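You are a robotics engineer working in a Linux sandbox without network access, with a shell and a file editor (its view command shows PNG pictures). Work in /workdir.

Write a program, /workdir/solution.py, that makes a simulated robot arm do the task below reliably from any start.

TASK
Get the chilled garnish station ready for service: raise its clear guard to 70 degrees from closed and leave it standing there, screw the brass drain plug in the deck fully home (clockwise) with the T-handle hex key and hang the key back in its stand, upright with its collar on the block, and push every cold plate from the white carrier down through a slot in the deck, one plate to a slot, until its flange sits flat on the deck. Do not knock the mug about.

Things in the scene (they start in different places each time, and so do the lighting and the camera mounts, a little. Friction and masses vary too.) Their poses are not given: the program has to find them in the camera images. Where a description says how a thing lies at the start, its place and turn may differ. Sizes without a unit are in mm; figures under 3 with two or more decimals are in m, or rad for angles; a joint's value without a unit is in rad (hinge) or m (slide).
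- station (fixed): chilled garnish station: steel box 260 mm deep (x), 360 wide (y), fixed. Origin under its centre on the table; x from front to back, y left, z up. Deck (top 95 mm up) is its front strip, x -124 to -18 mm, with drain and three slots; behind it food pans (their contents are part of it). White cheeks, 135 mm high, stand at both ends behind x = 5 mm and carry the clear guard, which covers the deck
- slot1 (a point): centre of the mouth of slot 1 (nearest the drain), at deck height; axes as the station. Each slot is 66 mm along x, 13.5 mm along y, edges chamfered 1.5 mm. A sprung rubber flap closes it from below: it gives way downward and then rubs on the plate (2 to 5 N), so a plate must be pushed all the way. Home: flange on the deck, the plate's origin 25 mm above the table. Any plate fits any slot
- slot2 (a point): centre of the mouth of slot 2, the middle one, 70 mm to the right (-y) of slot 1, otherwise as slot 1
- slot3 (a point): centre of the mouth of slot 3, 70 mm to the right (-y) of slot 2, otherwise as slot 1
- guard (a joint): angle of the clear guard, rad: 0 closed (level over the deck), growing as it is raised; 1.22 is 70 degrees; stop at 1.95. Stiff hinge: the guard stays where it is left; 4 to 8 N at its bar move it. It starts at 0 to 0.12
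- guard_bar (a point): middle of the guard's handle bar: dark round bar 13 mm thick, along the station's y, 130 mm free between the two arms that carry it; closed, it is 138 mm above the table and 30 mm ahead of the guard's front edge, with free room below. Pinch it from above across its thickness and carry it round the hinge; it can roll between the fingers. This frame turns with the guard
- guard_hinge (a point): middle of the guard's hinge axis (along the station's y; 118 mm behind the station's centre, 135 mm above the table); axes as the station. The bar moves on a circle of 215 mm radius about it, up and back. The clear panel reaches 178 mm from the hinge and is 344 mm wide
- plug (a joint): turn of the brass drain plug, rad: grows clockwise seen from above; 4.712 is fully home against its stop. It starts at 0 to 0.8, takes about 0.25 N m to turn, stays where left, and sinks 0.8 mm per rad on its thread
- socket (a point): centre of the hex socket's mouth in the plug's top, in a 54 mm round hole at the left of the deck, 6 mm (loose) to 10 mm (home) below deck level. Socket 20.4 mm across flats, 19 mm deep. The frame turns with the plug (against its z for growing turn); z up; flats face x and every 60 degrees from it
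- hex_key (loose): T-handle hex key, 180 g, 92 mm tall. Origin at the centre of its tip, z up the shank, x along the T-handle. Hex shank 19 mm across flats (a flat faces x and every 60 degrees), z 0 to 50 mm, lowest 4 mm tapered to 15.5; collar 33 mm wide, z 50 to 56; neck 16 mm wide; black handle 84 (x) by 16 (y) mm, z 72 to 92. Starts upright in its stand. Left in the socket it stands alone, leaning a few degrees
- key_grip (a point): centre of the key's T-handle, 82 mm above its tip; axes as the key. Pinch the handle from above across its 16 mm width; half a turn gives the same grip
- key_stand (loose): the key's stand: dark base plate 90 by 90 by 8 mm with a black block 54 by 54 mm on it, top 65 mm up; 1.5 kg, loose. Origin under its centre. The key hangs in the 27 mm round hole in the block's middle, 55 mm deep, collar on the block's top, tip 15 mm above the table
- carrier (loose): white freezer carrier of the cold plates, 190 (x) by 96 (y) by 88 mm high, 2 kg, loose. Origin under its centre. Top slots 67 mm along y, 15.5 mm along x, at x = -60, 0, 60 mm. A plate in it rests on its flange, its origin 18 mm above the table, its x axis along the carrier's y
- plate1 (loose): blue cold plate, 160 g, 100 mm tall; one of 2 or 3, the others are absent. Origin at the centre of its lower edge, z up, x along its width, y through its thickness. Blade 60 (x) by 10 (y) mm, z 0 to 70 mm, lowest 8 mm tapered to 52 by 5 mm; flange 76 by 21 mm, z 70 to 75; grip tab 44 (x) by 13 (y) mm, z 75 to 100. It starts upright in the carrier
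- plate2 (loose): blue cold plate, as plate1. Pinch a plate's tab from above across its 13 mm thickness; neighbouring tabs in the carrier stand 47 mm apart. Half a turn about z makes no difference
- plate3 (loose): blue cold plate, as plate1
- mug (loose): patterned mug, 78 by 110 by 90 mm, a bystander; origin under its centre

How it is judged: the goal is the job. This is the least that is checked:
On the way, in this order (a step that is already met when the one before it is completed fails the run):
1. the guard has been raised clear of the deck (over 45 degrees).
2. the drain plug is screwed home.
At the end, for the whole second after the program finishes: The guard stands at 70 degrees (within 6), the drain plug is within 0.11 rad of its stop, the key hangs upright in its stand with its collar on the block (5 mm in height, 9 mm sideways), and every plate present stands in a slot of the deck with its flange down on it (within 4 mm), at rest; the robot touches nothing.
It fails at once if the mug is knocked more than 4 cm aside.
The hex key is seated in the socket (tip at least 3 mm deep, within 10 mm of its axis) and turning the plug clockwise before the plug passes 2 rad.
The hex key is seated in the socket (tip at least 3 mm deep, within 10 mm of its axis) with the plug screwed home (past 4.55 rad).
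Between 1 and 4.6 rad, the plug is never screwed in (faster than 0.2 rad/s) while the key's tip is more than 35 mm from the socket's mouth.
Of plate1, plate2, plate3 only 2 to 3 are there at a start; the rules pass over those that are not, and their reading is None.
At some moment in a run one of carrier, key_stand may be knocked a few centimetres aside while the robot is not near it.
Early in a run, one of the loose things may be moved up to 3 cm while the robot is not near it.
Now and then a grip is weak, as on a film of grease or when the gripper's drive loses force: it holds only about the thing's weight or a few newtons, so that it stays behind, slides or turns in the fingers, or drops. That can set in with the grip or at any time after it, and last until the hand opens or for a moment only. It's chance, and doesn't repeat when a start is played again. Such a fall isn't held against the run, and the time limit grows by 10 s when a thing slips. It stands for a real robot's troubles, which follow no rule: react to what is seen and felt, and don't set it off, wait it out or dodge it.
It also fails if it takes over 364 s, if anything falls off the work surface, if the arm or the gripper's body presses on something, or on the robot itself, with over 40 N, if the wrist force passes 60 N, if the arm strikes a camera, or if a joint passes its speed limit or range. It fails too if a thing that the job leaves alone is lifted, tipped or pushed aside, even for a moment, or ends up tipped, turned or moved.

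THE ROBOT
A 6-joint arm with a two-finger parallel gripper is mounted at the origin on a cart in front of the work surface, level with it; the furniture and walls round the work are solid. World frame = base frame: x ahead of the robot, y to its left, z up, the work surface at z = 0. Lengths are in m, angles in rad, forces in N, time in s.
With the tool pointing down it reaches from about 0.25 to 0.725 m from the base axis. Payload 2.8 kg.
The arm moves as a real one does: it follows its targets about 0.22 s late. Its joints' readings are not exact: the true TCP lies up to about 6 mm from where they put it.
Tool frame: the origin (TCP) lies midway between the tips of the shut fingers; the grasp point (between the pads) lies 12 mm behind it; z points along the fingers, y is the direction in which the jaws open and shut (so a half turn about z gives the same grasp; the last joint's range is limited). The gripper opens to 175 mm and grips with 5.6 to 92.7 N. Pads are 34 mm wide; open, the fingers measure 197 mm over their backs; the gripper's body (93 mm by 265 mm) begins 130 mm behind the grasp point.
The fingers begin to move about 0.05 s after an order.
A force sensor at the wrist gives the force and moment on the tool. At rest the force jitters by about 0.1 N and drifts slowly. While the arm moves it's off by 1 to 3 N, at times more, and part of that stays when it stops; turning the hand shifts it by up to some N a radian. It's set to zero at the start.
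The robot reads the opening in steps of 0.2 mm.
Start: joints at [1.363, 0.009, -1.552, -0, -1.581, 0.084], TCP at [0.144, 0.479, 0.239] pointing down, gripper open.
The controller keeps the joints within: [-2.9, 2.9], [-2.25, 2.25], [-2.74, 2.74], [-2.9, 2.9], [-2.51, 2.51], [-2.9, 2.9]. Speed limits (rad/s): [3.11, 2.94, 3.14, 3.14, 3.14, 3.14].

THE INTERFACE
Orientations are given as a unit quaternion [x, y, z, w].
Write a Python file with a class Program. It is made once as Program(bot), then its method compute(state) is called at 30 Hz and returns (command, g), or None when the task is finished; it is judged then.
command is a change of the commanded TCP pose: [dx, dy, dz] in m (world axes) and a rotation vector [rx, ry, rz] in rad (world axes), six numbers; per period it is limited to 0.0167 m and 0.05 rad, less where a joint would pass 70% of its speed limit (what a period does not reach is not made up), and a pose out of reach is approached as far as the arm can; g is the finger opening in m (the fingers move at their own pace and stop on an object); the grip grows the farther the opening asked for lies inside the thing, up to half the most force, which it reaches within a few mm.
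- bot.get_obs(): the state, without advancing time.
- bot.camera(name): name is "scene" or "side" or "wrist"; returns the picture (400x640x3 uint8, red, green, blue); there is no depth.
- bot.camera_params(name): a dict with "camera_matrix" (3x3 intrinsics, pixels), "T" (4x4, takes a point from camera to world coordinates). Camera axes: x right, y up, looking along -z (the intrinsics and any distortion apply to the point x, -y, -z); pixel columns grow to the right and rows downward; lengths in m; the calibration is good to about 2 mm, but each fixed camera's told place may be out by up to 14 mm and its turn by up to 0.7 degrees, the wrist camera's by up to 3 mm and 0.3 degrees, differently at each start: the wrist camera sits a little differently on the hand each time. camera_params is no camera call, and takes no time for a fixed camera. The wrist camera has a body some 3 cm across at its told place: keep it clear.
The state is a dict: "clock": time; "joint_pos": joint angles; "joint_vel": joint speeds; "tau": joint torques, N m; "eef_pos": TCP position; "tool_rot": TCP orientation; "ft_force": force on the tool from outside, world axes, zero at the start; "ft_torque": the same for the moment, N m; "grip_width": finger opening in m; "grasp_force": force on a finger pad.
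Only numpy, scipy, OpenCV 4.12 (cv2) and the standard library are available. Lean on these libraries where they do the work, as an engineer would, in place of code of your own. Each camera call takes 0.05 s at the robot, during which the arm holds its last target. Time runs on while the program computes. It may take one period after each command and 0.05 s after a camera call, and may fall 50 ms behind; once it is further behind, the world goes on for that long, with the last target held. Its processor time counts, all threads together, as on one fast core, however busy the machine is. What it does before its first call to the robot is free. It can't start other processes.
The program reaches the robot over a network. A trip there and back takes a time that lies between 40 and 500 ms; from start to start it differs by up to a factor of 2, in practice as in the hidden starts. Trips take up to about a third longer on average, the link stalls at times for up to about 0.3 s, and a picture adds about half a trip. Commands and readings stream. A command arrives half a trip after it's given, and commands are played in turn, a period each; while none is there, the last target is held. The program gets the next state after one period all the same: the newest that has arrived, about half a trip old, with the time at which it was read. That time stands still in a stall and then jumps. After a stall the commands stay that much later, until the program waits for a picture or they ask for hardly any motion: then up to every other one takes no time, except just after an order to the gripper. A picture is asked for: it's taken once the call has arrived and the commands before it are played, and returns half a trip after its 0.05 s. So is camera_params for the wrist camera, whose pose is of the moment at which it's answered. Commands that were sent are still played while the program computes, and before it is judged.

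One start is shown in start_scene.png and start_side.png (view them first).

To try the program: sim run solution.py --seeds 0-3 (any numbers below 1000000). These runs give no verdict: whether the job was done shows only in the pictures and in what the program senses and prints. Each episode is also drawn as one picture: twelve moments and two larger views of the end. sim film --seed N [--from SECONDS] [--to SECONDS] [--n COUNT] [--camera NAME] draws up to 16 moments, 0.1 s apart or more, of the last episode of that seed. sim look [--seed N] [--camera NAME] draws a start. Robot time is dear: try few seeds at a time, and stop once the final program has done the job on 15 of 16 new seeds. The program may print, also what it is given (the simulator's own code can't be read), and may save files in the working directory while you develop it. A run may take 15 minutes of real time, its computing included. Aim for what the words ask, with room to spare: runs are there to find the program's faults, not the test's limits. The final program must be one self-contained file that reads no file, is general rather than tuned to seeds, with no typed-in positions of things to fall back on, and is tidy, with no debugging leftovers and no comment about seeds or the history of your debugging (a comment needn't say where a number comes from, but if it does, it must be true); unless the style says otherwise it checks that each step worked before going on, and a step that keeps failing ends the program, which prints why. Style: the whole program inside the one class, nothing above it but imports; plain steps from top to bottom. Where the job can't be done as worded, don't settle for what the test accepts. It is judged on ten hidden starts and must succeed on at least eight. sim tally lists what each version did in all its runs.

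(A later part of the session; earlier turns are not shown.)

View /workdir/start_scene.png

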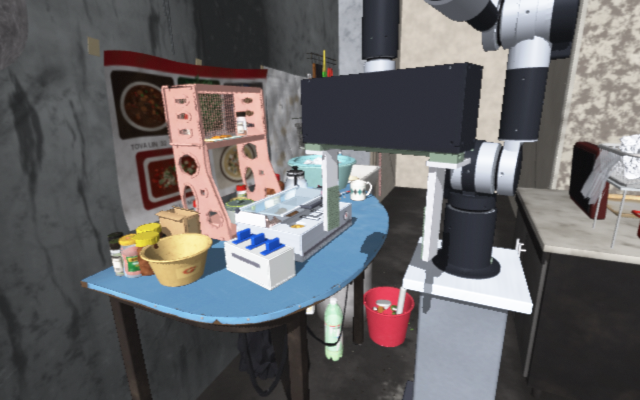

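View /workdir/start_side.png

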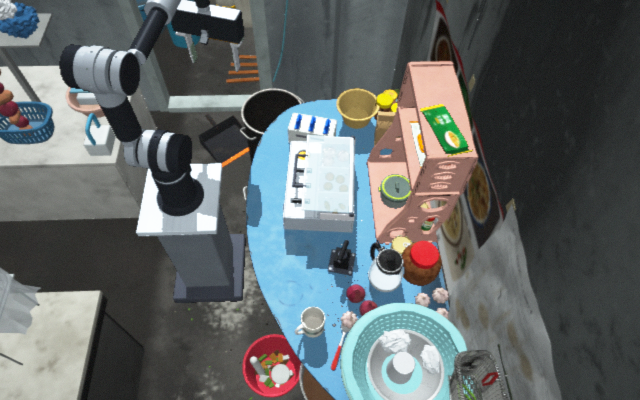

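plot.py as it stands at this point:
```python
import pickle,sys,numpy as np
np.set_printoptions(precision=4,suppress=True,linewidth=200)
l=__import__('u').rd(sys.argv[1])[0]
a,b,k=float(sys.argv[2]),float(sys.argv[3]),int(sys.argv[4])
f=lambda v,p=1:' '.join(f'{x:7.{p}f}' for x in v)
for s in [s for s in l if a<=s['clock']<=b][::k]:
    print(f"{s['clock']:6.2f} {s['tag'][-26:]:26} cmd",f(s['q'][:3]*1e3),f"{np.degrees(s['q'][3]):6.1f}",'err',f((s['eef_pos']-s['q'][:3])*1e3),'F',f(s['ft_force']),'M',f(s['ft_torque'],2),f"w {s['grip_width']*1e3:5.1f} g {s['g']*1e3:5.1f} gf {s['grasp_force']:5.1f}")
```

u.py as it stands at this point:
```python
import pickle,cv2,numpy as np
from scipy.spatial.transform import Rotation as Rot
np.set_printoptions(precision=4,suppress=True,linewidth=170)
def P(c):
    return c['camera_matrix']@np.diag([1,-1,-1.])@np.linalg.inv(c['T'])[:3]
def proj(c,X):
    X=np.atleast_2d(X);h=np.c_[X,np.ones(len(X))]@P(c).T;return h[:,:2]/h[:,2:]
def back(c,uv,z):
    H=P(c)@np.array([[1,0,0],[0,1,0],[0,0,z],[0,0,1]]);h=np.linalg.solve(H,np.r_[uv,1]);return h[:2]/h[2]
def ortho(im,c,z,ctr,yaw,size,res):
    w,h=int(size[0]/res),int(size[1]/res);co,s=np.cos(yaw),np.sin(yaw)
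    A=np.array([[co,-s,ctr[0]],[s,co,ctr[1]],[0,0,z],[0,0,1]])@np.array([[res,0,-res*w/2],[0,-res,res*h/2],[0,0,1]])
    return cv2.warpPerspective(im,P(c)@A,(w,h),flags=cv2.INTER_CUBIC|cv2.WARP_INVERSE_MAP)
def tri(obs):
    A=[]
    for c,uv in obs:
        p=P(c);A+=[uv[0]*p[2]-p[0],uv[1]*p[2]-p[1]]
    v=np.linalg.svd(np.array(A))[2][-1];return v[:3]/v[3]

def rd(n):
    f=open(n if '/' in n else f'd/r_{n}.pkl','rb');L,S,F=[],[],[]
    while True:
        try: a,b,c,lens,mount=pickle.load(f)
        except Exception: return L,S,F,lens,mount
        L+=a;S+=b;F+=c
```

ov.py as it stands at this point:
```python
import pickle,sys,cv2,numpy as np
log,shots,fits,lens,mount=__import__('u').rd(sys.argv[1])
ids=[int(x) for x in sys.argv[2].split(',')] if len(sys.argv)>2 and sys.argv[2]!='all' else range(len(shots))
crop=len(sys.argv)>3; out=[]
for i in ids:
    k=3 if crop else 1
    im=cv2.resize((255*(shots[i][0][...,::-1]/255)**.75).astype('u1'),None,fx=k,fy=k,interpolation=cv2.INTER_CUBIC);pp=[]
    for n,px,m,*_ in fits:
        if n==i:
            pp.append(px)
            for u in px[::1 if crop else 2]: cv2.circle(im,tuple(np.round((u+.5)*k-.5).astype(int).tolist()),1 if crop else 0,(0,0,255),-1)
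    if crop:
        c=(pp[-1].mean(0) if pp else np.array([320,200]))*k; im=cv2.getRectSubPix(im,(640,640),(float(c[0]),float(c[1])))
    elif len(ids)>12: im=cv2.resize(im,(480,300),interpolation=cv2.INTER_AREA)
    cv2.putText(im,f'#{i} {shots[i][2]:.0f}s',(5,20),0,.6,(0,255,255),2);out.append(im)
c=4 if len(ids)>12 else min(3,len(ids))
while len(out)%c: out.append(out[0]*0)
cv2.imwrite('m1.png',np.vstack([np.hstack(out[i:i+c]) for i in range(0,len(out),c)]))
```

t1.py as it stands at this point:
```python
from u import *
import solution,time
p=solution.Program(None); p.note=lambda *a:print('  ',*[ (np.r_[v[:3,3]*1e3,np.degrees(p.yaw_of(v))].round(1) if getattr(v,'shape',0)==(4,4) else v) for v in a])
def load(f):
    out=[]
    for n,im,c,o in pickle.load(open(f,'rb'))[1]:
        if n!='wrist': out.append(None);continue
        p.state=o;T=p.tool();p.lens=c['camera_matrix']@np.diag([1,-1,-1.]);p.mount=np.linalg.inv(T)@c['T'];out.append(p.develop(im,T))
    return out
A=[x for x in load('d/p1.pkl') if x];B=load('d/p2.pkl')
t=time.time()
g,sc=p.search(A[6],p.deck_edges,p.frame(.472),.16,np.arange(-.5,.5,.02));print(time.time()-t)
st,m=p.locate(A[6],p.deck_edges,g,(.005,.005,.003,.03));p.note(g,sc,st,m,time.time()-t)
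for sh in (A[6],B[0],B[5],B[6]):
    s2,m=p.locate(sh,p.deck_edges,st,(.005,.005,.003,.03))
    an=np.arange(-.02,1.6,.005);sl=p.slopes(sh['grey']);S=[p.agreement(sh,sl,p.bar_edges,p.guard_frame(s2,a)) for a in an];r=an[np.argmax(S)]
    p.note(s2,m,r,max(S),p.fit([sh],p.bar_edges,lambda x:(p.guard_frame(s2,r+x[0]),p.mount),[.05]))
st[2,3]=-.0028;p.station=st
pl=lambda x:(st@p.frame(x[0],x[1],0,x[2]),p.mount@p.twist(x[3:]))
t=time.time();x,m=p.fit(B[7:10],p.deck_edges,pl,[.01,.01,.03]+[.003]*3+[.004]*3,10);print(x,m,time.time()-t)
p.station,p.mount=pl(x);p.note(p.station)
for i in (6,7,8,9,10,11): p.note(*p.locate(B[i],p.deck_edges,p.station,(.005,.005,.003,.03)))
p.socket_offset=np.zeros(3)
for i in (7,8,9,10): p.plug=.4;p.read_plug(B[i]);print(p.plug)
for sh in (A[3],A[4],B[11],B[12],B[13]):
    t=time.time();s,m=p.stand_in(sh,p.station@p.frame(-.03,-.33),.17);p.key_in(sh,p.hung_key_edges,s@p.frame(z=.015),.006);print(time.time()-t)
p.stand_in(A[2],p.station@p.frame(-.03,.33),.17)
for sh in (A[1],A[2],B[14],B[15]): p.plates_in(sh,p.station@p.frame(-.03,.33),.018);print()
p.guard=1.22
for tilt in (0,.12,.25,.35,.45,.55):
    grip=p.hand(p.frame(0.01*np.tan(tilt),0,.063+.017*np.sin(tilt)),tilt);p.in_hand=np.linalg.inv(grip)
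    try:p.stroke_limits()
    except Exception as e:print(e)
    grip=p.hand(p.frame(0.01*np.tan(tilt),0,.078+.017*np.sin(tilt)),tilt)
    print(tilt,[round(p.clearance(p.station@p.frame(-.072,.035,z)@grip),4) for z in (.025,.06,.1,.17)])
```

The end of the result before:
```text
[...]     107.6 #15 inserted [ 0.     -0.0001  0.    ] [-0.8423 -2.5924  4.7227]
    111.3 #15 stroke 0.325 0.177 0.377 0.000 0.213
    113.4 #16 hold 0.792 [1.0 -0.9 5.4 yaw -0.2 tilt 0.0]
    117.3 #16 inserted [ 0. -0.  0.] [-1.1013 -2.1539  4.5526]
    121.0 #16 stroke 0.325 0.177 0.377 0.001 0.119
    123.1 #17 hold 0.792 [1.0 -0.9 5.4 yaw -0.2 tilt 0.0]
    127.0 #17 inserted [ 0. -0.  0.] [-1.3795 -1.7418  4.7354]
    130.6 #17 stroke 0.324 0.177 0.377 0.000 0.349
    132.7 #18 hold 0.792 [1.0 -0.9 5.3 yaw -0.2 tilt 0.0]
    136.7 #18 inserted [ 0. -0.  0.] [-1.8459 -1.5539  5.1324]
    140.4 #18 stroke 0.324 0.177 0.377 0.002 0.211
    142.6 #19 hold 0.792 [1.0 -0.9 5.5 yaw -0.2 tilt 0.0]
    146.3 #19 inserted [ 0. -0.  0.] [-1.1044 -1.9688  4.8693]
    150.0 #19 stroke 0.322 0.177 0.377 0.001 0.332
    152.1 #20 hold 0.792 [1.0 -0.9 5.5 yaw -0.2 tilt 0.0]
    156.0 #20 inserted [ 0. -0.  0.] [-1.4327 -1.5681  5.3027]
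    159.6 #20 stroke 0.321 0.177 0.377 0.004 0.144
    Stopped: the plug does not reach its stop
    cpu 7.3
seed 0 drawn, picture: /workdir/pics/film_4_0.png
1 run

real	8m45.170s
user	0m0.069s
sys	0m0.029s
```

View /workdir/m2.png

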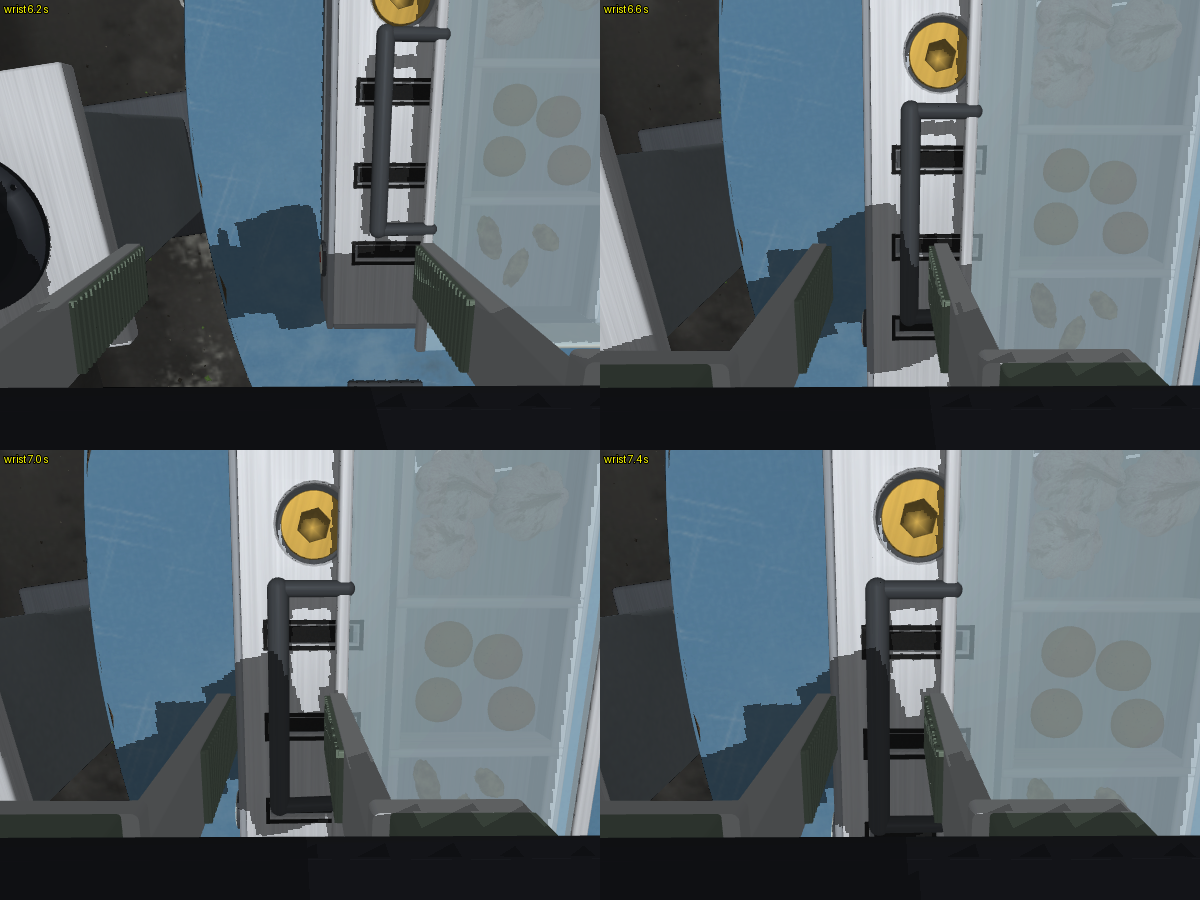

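```bash
cd /workdir; python3 plot.py 4897 6.5 16 12 | cut -c1-190; python3 - <<'E'
from u import *
L,S,F,lens,mount=rd('4897')
for s in [s for s in L if 53<s['clock']<57 or 84<s['clock']<87 or 94<s['clock']<112][::7]:
    R=Rot.from_quat(s['tool_rot']).as_matrix()
    print('%.2f %-14s cmd %.1f act %.1f dz %.1f'%(s['clock'],s['tag'][-14:],np.degrees(s['q'][3]),np.degrees(np.arctan2(R[1,0],R[0,0])),(s['eef_pos'][2]-s['q'][2])*1e3),'F',s['ft_force'].round(1),'Mt',(s['ft_torque']@R).round(2),'tau6 %.2f w %.1f gf %.0f'%(s['tau'][5],s['grip_width']*1e3,s['grasp_force']))
print(max(abs(s['wt']-s['joint_pos'][5]) for s in L if 'settle' in s['tag'] and abs(s['joint_vel']).max()<.02))
E
python3 ov.py 4897 1,2,4,5,6,10,11,12,15 c
```

View /workdir/m1.png

```text
  6.50 /swing_guard/fingers_ready cmd   435.6    42.9   184.7   82.2 err   -38.3   -27.5    25.2 F    -0.9     0.2    -0.6 M    0.05   -0.02    0.00 w  78.4 g  36.0 gf   0.0
  6.92 ise_guard/swing_guard/move cmd   435.7    42.9   172.0   82.2 err    -2.1    -0.7    13.8 F    -0.9     0.3     0.3 M    0.02    0.03    0.00 w  36.0 g  36.0 gf   0.0
  7.32 ise_guard/swing_guard/move cmd   436.3    42.8   129.1   82.2 err     0.9     0.3    49.5 F    -0.4     0.2     0.7 M    0.01    0.07    0.00 w  36.0 g  36.0 gf   0.0
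  7.71 rd/swing_guard/settle/wait cmd   436.4    42.8   124.7   82.2 err    -0.3     0.2    14.1 F    -0.7     0.6    -0.7 M    0.02    0.06    0.00 w  36.0 g  36.0 gf   0.0
  8.11 ard/swing_guard/pinch/wait cmd   436.4    42.8   124.7   82.2 err     0.2     0.3     1.0 F    -0.3     0.2     0.0 M    0.02    0.06   -0.00 w  36.0 g   7.0 gf   0.0
  8.50 ard/swing_guard/pinch/wait cmd   436.4    42.8   124.7   82.2 err     0.1     0.1     0.4 F    -0.4     0.2     0.2 M    0.02    0.07    0.00 w  15.1 g   7.0 gf   0.0
  8.92 raise_guard/swing_guard    cmd   435.8    43.0   125.2   82.2 err    -0.0    -0.1    -0.4 F    -4.2     7.6     1.5 M    2.00    0.96   -0.18 w  11.8 g   7.0 gf  45.6
  9.31 raise_guard/swing_guard    cmd   436.4    43.1   130.4   82.2 err    -0.6    -0.2    -5.7 F    -2.2     4.7     3.0 M    1.32    0.47   -0.18 w  11.8 g   7.0 gf  45.5
  9.70 raise_guard/swing_guard    cmd   438.0    42.9   141.7   82.2 err    -2.0     0.1   -14.8 F     0.1    -0.2    -7.1 M   -0.01    0.21   -0.19 w  12.0 g   7.0 gf  45.8
 10.12 raise_guard/swing_guard    cmd   441.6    42.4   158.3   82.2 err    -3.9     0.4   -19.4 F     4.5    -0.6    -9.4 M   -0.28   -0.53   -0.24 w  11.8 g   7.0 gf  46.0
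 10.52 raise_guard/swing_guard    cmd   448.0    41.5   179.0   82.2 err    -7.1     0.8   -24.8 F     5.2    -1.7    -9.9 M   -0.38   -0.62   -0.25 w  11.8 g   7.0 gf  46.6
 10.88 raise_guard/swing_guard    cmd   457.9    40.2   202.3   82.2 err   -11.8     1.5   -30.7 F     6.5    -2.0   -11.3 M   -0.44   -0.84   -0.24 w  11.7 g   7.0 gf  46.4
 11.32 raise_guard/swing_guard    cmd   471.8    38.3   226.4   82.2 err   -15.7     2.0   -29.9 F     8.4    -2.9   -13.4 M   -0.56   -1.15   -0.25 w  11.7 g   7.0 gf  46.9
 11.72 raise_guard/swing_guard    cmd   489.4    35.8   249.1   82.2 err   -18.9     2.6   -27.1 F    16.0    -9.0   -20.8 M   -2.10   -2.72   -0.45 w  11.7 g   7.0 gf  47.0
 12.12 raise_guard/swing_guard    cmd   509.9    32.6   268.5   82.2 err   -22.9     3.6   -24.0 F    20.5   -11.5   -28.4 M   -2.76   -3.16   -0.68 w  11.7 g   7.0 gf  47.3
 12.52 raise_guard/swing_guard    cmd   531.3    29.4   284.0   82.2 err   -26.3     4.4   -20.3 F    14.6    -8.3   -29.1 M   -2.03   -1.53   -0.64 w  11.8 g   7.0 gf  47.6
 12.90 raise_guard/swing_guard    cmd   551.4    26.4   295.7   82.2 err   -28.2     4.8   -16.5 F     5.8    -5.9   -21.4 M   -1.31    0.67   -0.61 w  11.8 g   7.0 gf  47.4
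 13.31 raise_guard/swing_guard    cmd   568.6    24.0   303.9   82.2 err   -26.6     4.6   -11.8 F     1.1    -3.8   -18.9 M   -0.76    1.65   -0.54 w  11.8 g   7.0 gf  47.6
 13.71 raise_guard/swing_guard    cmd   581.4    22.3   309.3   82.2 err   -18.1     3.4    -6.3 F    -6.1     1.8    -6.4 M    0.60    2.86   -0.17 w  11.8 g   7.0 gf  47.0
 14.08 raise_guard/swing_guard    cmd   588.9    21.2   312.4   82.2 err   -12.3     2.5    -3.9 F    -5.5     2.4    -6.7 M    0.72    2.86   -0.13 w  11.7 g   7.0 gf  46.6
 14.48 rd/swing_guard/settle/wait cmd   591.0    20.9   313.0   82.2 err    -5.2     1.5    -0.9 F    -5.0     2.4    -8.2 M    0.79    2.93   -0.11 w  11.8 g   7.0 gf  46.8
 14.92 uard/release/fingers_ready cmd   591.0    20.9   313.0   82.2 err    -1.1     0.9     0.4 F    -5.5     2.2    -9.1 M    0.79    3.12   -0.11 w  11.8 g  36.0 gf  46.7
 15.30 raise_guard/move           cmd   590.6    21.0   314.5   82.2 err     3.0    -0.1     1.5 F    -0.5     0.1    -0.6 M    0.09    0.59    0.00 w  33.9 g  36.0 gf   0.0
 15.69 rd/measure_guard/rise/move cmd   575.1    23.1   376.8   82.2 err    18.4    -2.4   -61.1 F    -0.7     0.1    -0.8 M    0.09    0.61   -0.00 w  36.0 g 175.0 gf   0.0
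53.03 key/grasp/move cmd -72.5 act -72.5 dz 34.7 F [ 0.7 -6.2  1.8] Mt [-0.07 -0.49  0.06] tau6 0.32 w 44.1 gf 0
53.25 sp/settle/wait cmd -72.5 act -72.5 dz 33.9 F [ 1.  -6.7  2.5] Mt [-0.04 -0.47  0.06] tau6 0.32 w 44.1 gf 0
53.49 sp/settle/wait cmd -72.5 act -72.5 dz 11.2 F [-0.1 -6.4  0.9] Mt [-0.05 -0.53  0.06] tau6 0.31 w 44.1 gf 0
53.74 y/grasp/settle cmd -72.5 act -72.4 dz 1.4 F [ 0.5 -6.4  1.2] Mt [-0.06 -0.52  0.06] tau6 0.32 w 44.1 gf 0
53.96 asp/pinch/wait cmd -72.5 act -72.5 dz 0.8 F [ 0.3 -6.4  1.4] Mt [-0.06 -0.5   0.06] tau6 0.31 w 44.1 gf 0
54.20 asp/pinch/wait cmd -72.5 act -72.5 dz 0.4 F [ 0.8 -6.2  1.5] Mt [-0.05 -0.51  0.06] tau6 0.33 w 24.5 gf 0
54.40 asp/pinch/wait cmd -72.5 act -72.5 dz 0.4 F [ 0.9 -5.8  2.2] Mt [ 0.03 -0.52  0.06] tau6 0.32 w 15.9 gf 46
54.67 key/grasp/move cmd -72.5 act -72.5 dz -5.2 F [ 0.9 -5.8  2.8] Mt [ 0.05 -0.48  0.06] tau6 0.32 w 15.9 gf 46
54.88 key/grasp/move cmd -72.5 act -72.5 dz -34.6 F [ 1.1 -5.5  3.2] Mt [ 0.06 -0.46  0.06] tau6 0.32 w 15.9 gf 46
55.09 key/grasp/move cmd -72.5 act -72.3 dz -63.0 F [-0.1 -6.1 -2.6] Mt [-0.1  -0.83  0.06] tau6 -0.32 w 15.9 gf 46
55.33 avel/rise/move cmd -72.5 act -72.5 dz -45.9 F [ 0.7 -7.  -0.1] Mt [-0.03 -0.66  0.05] tau6 -0.32 w 15.9 gf 46
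55.58 avel/rise/move cmd -72.5 act -72.6 dz -57.6 F [ 0.6 -6.2  0. ] Mt [-0.06 -0.64  0.05] tau6 -0.31 w 15.9 gf 46
55.82 avel/rise/move cmd -72.5 act -72.5 dz -90.0 F [ 0.3 -5.8 -2.5] Mt [-0.08 -0.75  0.07] tau6 -0.33 w 15.9 gf 46
56.06 me/travel/move cmd -72.2 act -72.6 dz -58.2 F [ 0.8 -6.3 -0.2] Mt [-0.06 -0.68  0.06] tau6 -0.33 w 15.9 gf 46
56.27 me/travel/move cmd -69.3 act -72.7 dz -16.8 F [ 0.6 -6.6  0.2] Mt [-0.05 -0.61  0.06] tau6 -0.31 w 15.9 gf 46
56.52 me/travel/move cmd -63.4 act -72.1 dz -2.3 F [ 0.9 -6.8 -0.3] Mt [-0.07 -0.63  0.06] tau6 -0.33 w 15.9 gf 46
56.76 me/travel/move cmd -54.8 act -69.3 dz -0.1 F [ 1.3 -6.8 -0.4] Mt [-0.05 -0.64  0.06] tau6 -0.34 w 15.9 gf 46
84.03 me/insert/move cmd 17.4 act 17.4 dz 0.7 F [ 2.3 -1.8 -0.5] Mt [-0.05 -0.81  0.04] tau6 0.31 w 15.9 gf 46
84.29 me/insert/move cmd 17.4 act 17.4 dz 10.3 F [ 2.2 -1.7 -0.2] Mt [-0.06 -0.82  0.03] tau6 0.31 w 15.9 gf 46
84.51 rt/settle/wait cmd 17.4 act 17.4 dz 10.4 F [ 1.4 -2.1  0.9] Mt [-0.09 -0.98  0.03] tau6 0.32 w 15.9 gf 46
84.72 /insert/settle cmd 17.4 act 17.4 dz 3.2 F [ 2.4 -1.5 -0.8] Mt [-0.06 -0.81  0.03] tau6 0.32 w 15.9 gf 46
84.98 ug_home/stroke cmd 16.8 act 17.4 dz 0.6 F [ 2.  -2.2 -0.4] Mt [-0.09 -0.93  0.02] tau6 0.32 w 15.9 gf 46
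85.22 ug_home/stroke cmd 11.7 act 17.4 dz 0.3 F [ 1.8 -2.1 -0.1] Mt [-0.09 -1.01  0.02] tau6 0.33 w 15.9 gf 46
85.46 ug_home/stroke cmd 1.9 act 16.4 dz 0.2 F [-1.   2.6  0.1] Mt [ 1.78 -1.37  0.11] tau6 0.28 w 15.9 gf 46
85.69 ug_home/stroke cmd -10.9 act 12.1 dz -0.1 F [-5.6  1.4  1.6] Mt [ 1.74 -2.92  0.04] tau6 0.42 w 15.9 gf 46
85.92 ug_home/stroke cmd -24.8 act 3.4 dz -0.5 F [-5.4  1.4  9.8] Mt [ 1.38 -2.22 -0.1 ] tau6 0.60 w 15.9 gf 46
86.14 ug_home/stroke cmd -37.3 act -7.7 dz -0.5 F [-3.5 -0.6  8.6] Mt [ 0.55 -1.91 -0.15] tau6 0.65 w 15.9 gf 46
86.14 ug_home/stroke cmd -46.5 act -7.7 dz -0.5 F [-3.5 -0.6  8.6] Mt [ 0.55 -1.91 -0.15] tau6 0.65 w 15.9 gf 46
86.63 ug_home/stroke cmd -50.9 act -29.7 dz -0.8 F [-3.8 -2.2  8.3] Mt [-0.3  -1.9  -0.21] tau6 0.66 w 15.9 gf 46
86.84 ke/settle/wait cmd -51.1 act -37.2 dz -0.8 F [-2.8 -1.8  6.3] Mt [-0.25 -1.75 -0.19] tau6 0.65 w 15.9 gf 46
94.08 e/insert/press cmd 17.4 act 17.4 dz 1.4 F [ 2.2 -1.8  0. ] Mt [-0.07 -0.8   0.03] tau6 0.31 w 15.9 gf 46
94.29 e/insert/press cmd 17.4 act 17.4 dz 0.5 F [ 2.4 -1.9 -0.4] Mt [-0.07 -0.81  0.04] tau6 0.32 w 15.9 gf 46
94.52 me/insert/move cmd 17.4 act 17.4 dz 7.5 F [ 2.3 -1.7 -0.2] Mt [-0.07 -0.84  0.03] tau6 0.31 w 15.9 gf 46
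94.78 rt/settle/wait cmd 17.4 act 17.4 dz 11.0 F [ 2.1 -1.9  0. ] Mt [-0.08 -0.92  0.03] tau6 0.32 w 15.9 gf 46
95.00 rt/settle/wait cmd 17.4 act 17.4 dz 4.5 F [ 2.4 -1.9 -0.2] Mt [-0.07 -0.85  0.04] tau6 0.31 w 15.9 gf 46
95.22 ug_home/stroke cmd 17.1 act 17.4 dz 0.8 F [ 2.1 -1.8 -0.5] Mt [-0.08 -0.89  0.02] tau6 0.31 w 15.9 gf 46
95.47 ug_home/stroke cmd 12.4 act 17.4 dz 0.4 F [ 1.6 -2.1 -0.3] Mt [-0.09 -1.02  0.02] tau6 0.31 w 15.9 gf 46
95.69 ug_home/stroke cmd 2.5 act 16.5 dz 0.2 F [-0.6  2.3  0.1] Mt [ 1.67 -1.29  0.11] tau6 0.29 w 15.9 gf 46
95.94 ug_home/stroke cmd -10.3 act 11.7 dz -0.1 F [-6.1  1.7  1.7] Mt [ 1.73 -2.94 -0.01] tau6 0.47 w 15.9 gf 46
96.17 ug_home/stroke cmd -23.6 act 2.8 dz -0.4 F [-5.1  0.8  9.9] Mt [ 1.29 -2.19 -0.13] tau6 0.61 w 15.9 gf 46
96.39 ug_home/stroke cmd -34.6 act -8.9 dz -0.5 F [-3.2 -0.9  9.4] Mt [ 0.43 -1.86 -0.16] tau6 0.65 w 15.9 gf 46
96.62 ug_home/stroke cmd -40.9 act -21.8 dz -0.6 F [-3.3 -2.2  9.5] Mt [-0.19 -1.65 -0.21] tau6 0.65 w 15.9 gf 46
96.87 ug_home/stroke cmd -42.5 act -33.2 dz -0.7 F [-4.  -2.2 10.7] Mt [-0.54 -1.67 -0.2 ] tau6 0.62 w 15.9 gf 46
97.10 ug_home/stroke cmd -43.9 act -39.8 dz -0.8 F [-4.5 -2.4 12. ] Mt [-0.75 -1.77 -0.22] tau6 0.59 w 15.9 gf 46
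97.32 ug_home/stroke cmd -45.2 act -42.2 dz -0.8 F [-4.  -2.   9.8] Mt [-0.63 -1.8  -0.21] tau6 0.59 w 15.9 gf 46
97.58 ug_home/stroke cmd -46.5 act -43.9 dz -0.8 F [-3.8 -2.5  8.9] Mt [-0.59 -1.78 -0.2 ] tau6 0.58 w 15.9 gf 46
97.78 ug_home/stroke cmd -47.9 act -45.0 dz -0.8 F [-3.6 -2.4  8.9] Mt [-0.6  -1.78 -0.21] tau6 0.59 w 15.9 gf 46
98.04 ug_home/stroke cmd -49.2 act -46.5 dz -0.8 F [-3.3 -1.9  8.8] Mt [-0.62 -1.76 -0.2 ] tau6 0.59 w 15.9 gf 46
98.27 ug_home/stroke cmd -50.5 act -47.7 dz -0.8 F [-3.9 -1.7  8.9] Mt [-0.66 -1.87 -0.21] tau6 0.59 w 15.9 gf 46
98.51 ug_home/stroke cmd -51.9 act -49.0 dz -0.8 F [-4.3 -1.   8. ] Mt [-0.67 -2.19 -0.2 ] tau6 0.59 w 15.9 gf 46
98.73 ug_home/stroke cmd -53.2 act -50.2 dz -0.8 F [-5.3 -0.2  7.9] Mt [-0.72 -2.63 -0.22] tau6 0.59 w 15.9 gf 46
98.97 ug_home/stroke cmd -54.5 act -51.5 dz -0.8 F [-6.5  0.8  6.8] Mt [-0.78 -3.29 -0.23] tau6 0.59 w 15.9 gf 46
99.21 ug_home/stroke cmd -55.9 act -52.8 dz -0.8 F [-6.6  0.8  6.9] Mt [-0.81 -3.24 -0.32] tau6 0.70 w 15.9 gf 46
99.43 ug_home/stroke cmd -57.2 act -54.1 dz -0.9 F [-6.1  0.5  6.2] Mt [-0.83 -3.15 -0.39] tau6 0.77 w 15.9 gf 46
99.66 ke/settle/wait cmd -58.2 act -55.4 dz -0.9 F [-5.6 -0.3  6. ] Mt [-0.84 -2.94 -0.46] tau6 0.83 w 15.9 gf 46
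99.88 ke/settle/wait cmd -58.2 act -56.6 dz -0.9 F [-5.3 -0.8  5.1] Mt [-0.88 -2.7  -0.47] tau6 0.85 w 15.9 gf 46
100.12 /stroke/settle cmd -58.2 act -57.7 dz -0.9 F [-5.  -1.3  5. ] Mt [-0.95 -2.44 -0.44] tau6 0.82 w 15.9 gf 46
100.36 me/stroke/move cmd -56.0 act -58.0 dz -0.9 F [-4.8 -1.6  4.5] Mt [-0.88 -2.39 -0.52] tau6 0.89 w 15.9 gf 46
100.58 me/stroke/move cmd -51.2 act -58.1 dz -1.8 F [-4.5 -1.6  4.3] Mt [-0.95 -2.37 -0.14] tau6 0.50 w 15.9 gf 46
100.83 me/stroke/move cmd -51.2 act -56.2 dz -16.6 F [-1.4 -2.6  9.2] Mt [-0.42 -1.08 -0.06] tau6 -0.29 w 15.9 gf 46
101.08 me/stroke/move cmd -51.2 act -52.2 dz -35.5 F [  7.   -3.9 -15. ] Mt [ 1.75 -1.37  0.02] tau6 -0.27 w 15.9 gf 46
101.31 me/travel/move cmd -50.9 act -51.3 dz -28.3 F [ 2.9 -2.5 -2.1] Mt [ 0.92 -1.42  0.11] tau6 -0.39 w 15.9 gf 46
101.53 me/travel/move cmd -44.2 act -51.2 dz -8.7 F [ 1.9 -5.6 -0.8] Mt [-0.07 -0.68  0.05] tau6 -0.32 w 15.9 gf 46
101.76 me/travel/move cmd -30.8 act -50.7 dz -1.1 F [ 2.2 -5.8 -1.7] Mt [-0.1  -0.69  0.06] tau6 -0.37 w 15.9 gf 46
102.00 me/travel/move cmd -14.5 act -45.0 dz 1.5 F [ 2.5 -4.3 -0.5] Mt [-0.03 -0.66  0.07] tau6 -0.45 w 15.9 gf 46
102.20 me/travel/move cmd 0.2 act -35.3 dz 1.5 F [ 2.5 -4.6 -0.6] Mt [-0.05 -0.62  0.05] tau6 -0.47 w 15.9 gf 46
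102.47 me/travel/move cmd 9.1 act -17.4 dz 1.6 F [ 2.5 -3.6 -1.1] Mt [-0.1  -0.64  0.05] tau6 -0.46 w 15.9 gf 46
102.71 ok/settle/wait cmd 10.5 act -2.8 dz 1.8 F [ 2.8 -2.8 -1.1] Mt [-0.11 -0.7   0.04] tau6 -0.40 w 15.9 gf 46
102.93 ok/settle/wait cmd 10.5 act 6.7 dz 2.0 F [ 2.6 -2.6 -0.4] Mt [-0.1  -0.76  0.03] tau6 -0.31 w 15.9 gf 46
103.17 ld/look/settle cmd 10.5 act 10.1 dz 1.7 F [ 2.6 -2.3 -0.7] Mt [-0.08 -0.78  0.04] tau6 -0.30 w 15.9 gf 46
103.41 ld/look/settle cmd 10.5 act 10.5 dz 0.4 F [ 2.4 -2.3 -0.5] Mt [-0.08 -0.79  0.04] tau6 -0.31 w 15.9 gf 46
104.03 me/insert/move cmd 10.5 act 10.5 dz 17.7 F [ 2.5 -2.2 -0.8] Mt [-0.08 -0.8   0.04] tau6 -0.31 w 15.9 gf 46
104.27 ss/settle/wait cmd 10.5 act 10.5 dz 20.8 F [ 2.5 -2.   0.3] Mt [-0.08 -0.74  0.04] tau6 0.04 w 15.9 gf 46
104.47 ss/settle/wait cmd 10.5 act 10.5 dz 10.0 F [ 2.7 -2.2 -0.5] Mt [-0.08 -0.78  0.04] tau6 0.32 w 15.9 gf 46
104.74 t/press/settle cmd 10.5 act 10.5 dz 1.1 F [ 2.4 -2.2 -0.5] Mt [-0.09 -0.79  0.03] tau6 0.31 w 15.9 gf 46
104.98 e/insert/press cmd 10.5 act 10.5 dz 1.8 F [ 2.5 -2.4 -0.5] Mt [-0.07 -0.8   0.04] tau6 0.32 w 15.9 gf 46
105.20 e/insert/press cmd 10.5 act 10.5 dz 2.7 F [ 2.6 -2.2 -0.4] Mt [-0.08 -0.79  0.03] tau6 0.31 w 15.9 gf 46
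105.45 e/insert/press cmd 10.5 act 10.5 dz 2.8 F [ 2.7 -2.5 -0.5] Mt [-0.09 -0.78  0.04] tau6 0.31 w 15.9 gf 46
105.66 e/insert/press cmd 10.5 act 10.5 dz 3.1 F [ 2.9 -2.4 -0.4] Mt [-0.08 -0.78  0.04] tau6 0.31 w 15.9 gf 46
105.90 e/insert/press cmd 10.5 act 10.5 dz 3.0 F [ 2.7 -2.  -0.3] Mt [-0.08 -0.78  0.04] tau6 0.31 w 15.9 gf 46
106.13 e/insert/press cmd 10.5 act 10.5 dz 3.0 F [ 2.4 -2.2 -0.5] Mt [-0.07 -0.79  0.04] tau6 0.31 w 15.9 gf 46
106.38 e/insert/press cmd 10.5 act 10.5 dz 2.3 F [ 2.6 -2.1 -0.4] Mt [-0.07 -0.78  0.03] tau6 0.31 w 15.9 gf 46
106.60 e/insert/press cmd 10.5 act 10.5 dz 1.1 F [ 2.3 -2.2  0.2] Mt [-0.09 -0.87  0.03] tau6 0.32 w 15.9 gf 46
106.84 me/insert/move cmd 10.5 act 10.5 dz 2.6 F [ 1.8 -2.2  0.1] Mt [-0.03 -0.95  0.03] tau6 0.32 w 15.9 gf 46
107.08 me/insert/move cmd 10.5 act 10.5 dz 11.3 F [ 1.8 -2.3  0.2] Mt [-0.05 -1.01  0.02] tau6 0.32 w 15.9 gf 46
107.30 rt/settle/wait cmd 10.5 act 10.5 dz 8.4 F [ 0.1 -2.1  1.6] Mt [-0.01 -1.33  0.  ] tau6 0.33 w 15.9 gf 46
107.53 /insert/settle cmd 10.5 act 10.5 dz 1.7 F [-0.5 -2.3  4.3] Mt [ 0.08 -1.26 -0.02] tau6 0.38 w 15.9 gf 46
107.77 ug_home/stroke cmd 17.9 act 10.5 dz 0.6 F [-1.2 -2.9  4.8] Mt [ 0.04 -1.48 -0.04] tau6 0.39 w 15.9 gf 46
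108.02 ug_home/stroke cmd 16.5 act 12.6 dz -0.4 F [ 0.7 -1.5  0.8] Mt [ 0.1  -1.04  0.02] tau6 -0.44 w 15.9 gf 46
108.25 ug_home/stroke cmd 15.2 act 16.5 dz -2.7 F [2.7 3.6 0.7] Mt [ 1.58 -0.05  0.11] tau6 -0.37 w 15.9 gf 46
108.47 ug_home/stroke cmd 13.9 act 16.1 dz -1.8 F [ 1.7  0.5 -1. ] Mt [ 0.66 -0.89  0.07] tau6 0.29 w 15.9 gf 46
108.71 ug_home/stroke cmd 12.5 act 15.0 dz -0.6 F [ 0.7  0.  -1.1] Mt [ 0.85 -1.23  0.08] tau6 0.28 w 15.9 gf 46
108.94 ug_home/stroke cmd 11.2 act 13.8 dz 0.1 F [ 0.5 -0.8 -0.8] Mt [ 0.54 -1.38  0.07] tau6 0.30 w 15.9 gf 46
109.17 ug_home/stroke cmd 9.8 act 12.6 dz 0.8 F [-0.3 -1.5 -1.6] Mt [ 0.32 -1.78  0.03] tau6 0.32 w 15.9 gf 46
109.41 ug_home/stroke cmd 8.5 act 11.3 dz 1.2 F [-1.9 -2.4  0. ] Mt [ 0.17 -2.18 -0.04] tau6 0.40 w 15.9 gf 46
109.62 ug_home/stroke cmd 7.2 act 10.2 dz 0.9 F [-3.3 -2.3  3.8] Mt [ 0.22 -2.16 -0.08] tau6 0.44 w 15.9 gf 46
109.88 ug_home/stroke cmd 5.8 act 8.8 dz 0.9 F [-2.7 -2.6  3.1] Mt [ 0.17 -2.1  -0.17] tau6 0.53 w 15.9 gf 46
110.10 ug_home/stroke cmd 4.5 act 7.5 dz 0.8 F [-2.6 -2.6  2.9] Mt [ 0.16 -2.09 -0.22] tau6 0.59 w 15.9 gf 46
110.33 ug_home/stroke cmd 3.2 act 6.2 dz 0.8 F [-2.3 -2.6  3.7] Mt [ 0.1  -2.07 -0.29] tau6 0.66 w 15.9 gf 46
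110.58 ke/settle/wait cmd 2.0 act 4.8 dz 0.8 F [-2.4 -3.1  3.4] Mt [ 0.03 -2.06 -0.29] tau6 0.66 w 15.9 gf 46
110.82 ke/settle/wait cmd 2.0 act 3.4 dz 0.8 F [-2.  -3.1  3.2] Mt [-0.02 -2.04 -0.34] tau6 0.72 w 15.9 gf 46
111.03 /stroke/settle cmd 2.0 act 2.4 dz 0.7 F [-2.6 -3.2  4.2] Mt [-0.12 -2.02 -0.43] tau6 0.78 w 15.9 gf 46
111.22 /stroke/settle cmd 2.0 act 2.1 dz 0.7 F [-2.6 -3.   4.3] Mt [-0.15 -2.04 -0.23] tau6 0.58 w 15.9 gf 46
111.51 me/stroke/move cmd 8.8 act 2.0 dz 0.7 F [-2.6 -3.2  3.9] Mt [-0.11 -2.04 -0.24] tau6 0.60 w 15.9 gf 46
111.68 me/stroke/move cmd 8.8 act 2.7 dz -9.5 F [-1.9 -2.   5.5] Mt [ 0.27 -1.72  0.04] tau6 -0.44 w 15.9 gf 46
111.97 me/stroke/move cmd 8.8 act 7.9 dz -30.0 F [  6.3  -1.1 -12.4] Mt [ 0.21 -0.58 -0.08] tau6 -0.21 w 15.9 gf 46
0.1442521477673716
```

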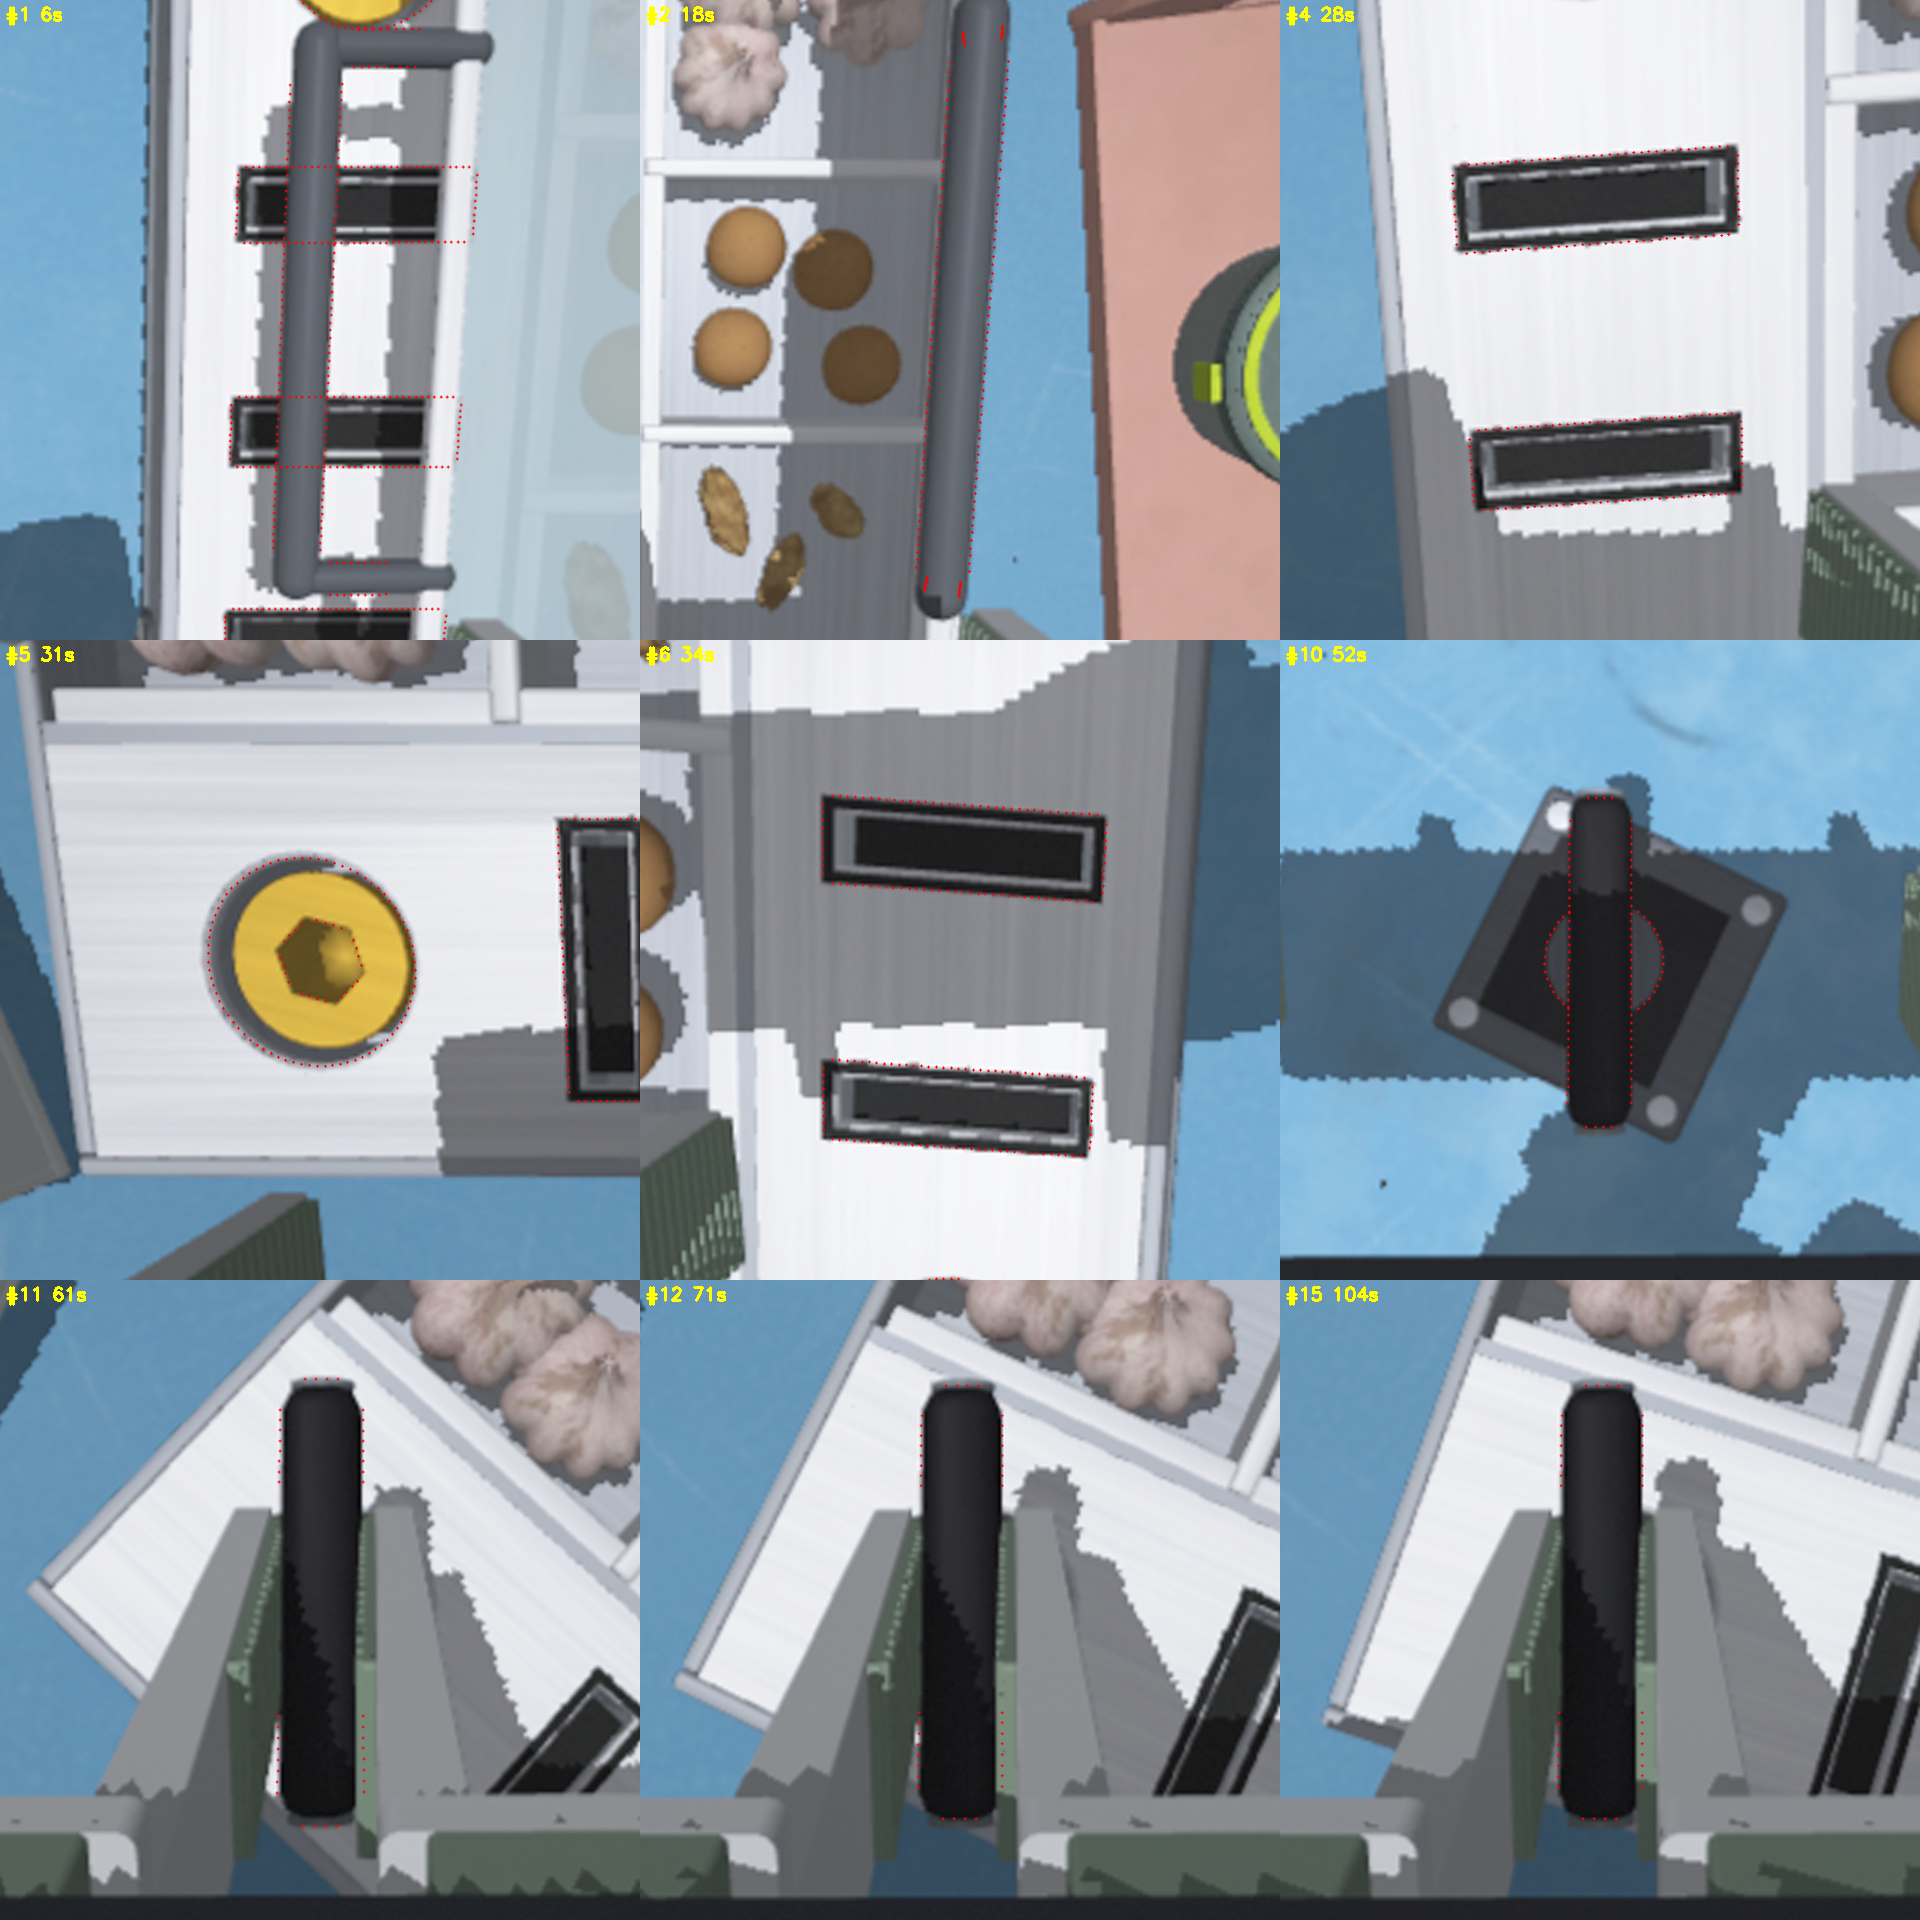

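```bash
cd /workdir; cat > t2.py <<'E'
exec(open('t1.py').read().split("t=time.time()")[0])
st=p.frame(.531,.032,-.0028,np.radians(-7.9))
p.mount=p.mount@p.twist(np.array([-0.0018,0.0033,0.0001,0.0016,-0.0013,-0.0007]))
e=p.bar_edges;bar=(e[0],e[1][np.abs(e[1][:,4])>.9]);arms=(e[0],e[1][np.abs(e[1][:,4])<.1])
for sh in (A[1],A[2],A[3],A[5],A[6],B[0]):
    s2,m=p.locate(sh,p.deck_edges,st,(.005,.005,.003,.03))
    x,m2=p.fit([sh],bar,lambda x:(p.frame(*(s2[:3,0]*x[0]))@p.guard_frame(s2,.08),p.mount),[.02],6)
    eye=np.linalg.inv(s2)@np.r_[p.projection(sh)[1],1]
    ys=[]
    for sg in (1,-1):
        a=(e[0],arms[1][arms[1][:,1]*sg>0]);y,m3=p.fit([sh],a,lambda x:(p.guard_frame(s2,.08)@p.frame(y=x[0]),p.mount),[.02],6);ys+=[round(y[0]*1e3,1),round(m3,2),round((eye[1]-sg*.07)/(eye[2]-.155),3)]
    print(round(m,2),(x*1e3).round(1),round(m2,2),'slope',round((eye[0]+.097)/(eye[2]-.155),3),ys)
E
python3 t2.py
```

```text
0.33 [-1.8] 0.21 slope -0.234 [np.float64(-3.6), np.float64(0.5), np.float64(0.615), np.float64(0.0), np.float64(0.0), np.float64(0.963)]
0.77 [0.4] 0.6 slope 0.05 [np.float64(1.8), np.float64(1.0), np.float64(0.311), np.float64(-1.5), np.float64(0.5), np.float64(0.654)]
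0.69 [1.] 0.87 slope 0.138 [np.float64(-1.1), np.float64(0.94), np.float64(-0.294), np.float64(0.1), np.float64(1.0), np.float64(0.047)]
0.72 [0.5] 0.76 slope 0.02 [np.float64(-1.3), np.float64(1.0), np.float64(-0.375), np.float64(0.0), np.float64(1.0), np.float64(0.036)]
0.78 [-0.5] 0.73 slope -0.071 [np.float64(-0.1), np.float64(1.0), np.float64(-0.093), np.float64(2.2), np.float64(0.44), np.float64(0.267)]
0.64 [0.4] 0.65 slope 0.032 [np.float64(0.4), np.float64(1.0), np.float64(0.036), np.float64(3.0), np.float64(0.5), np.float64(0.468)]
```

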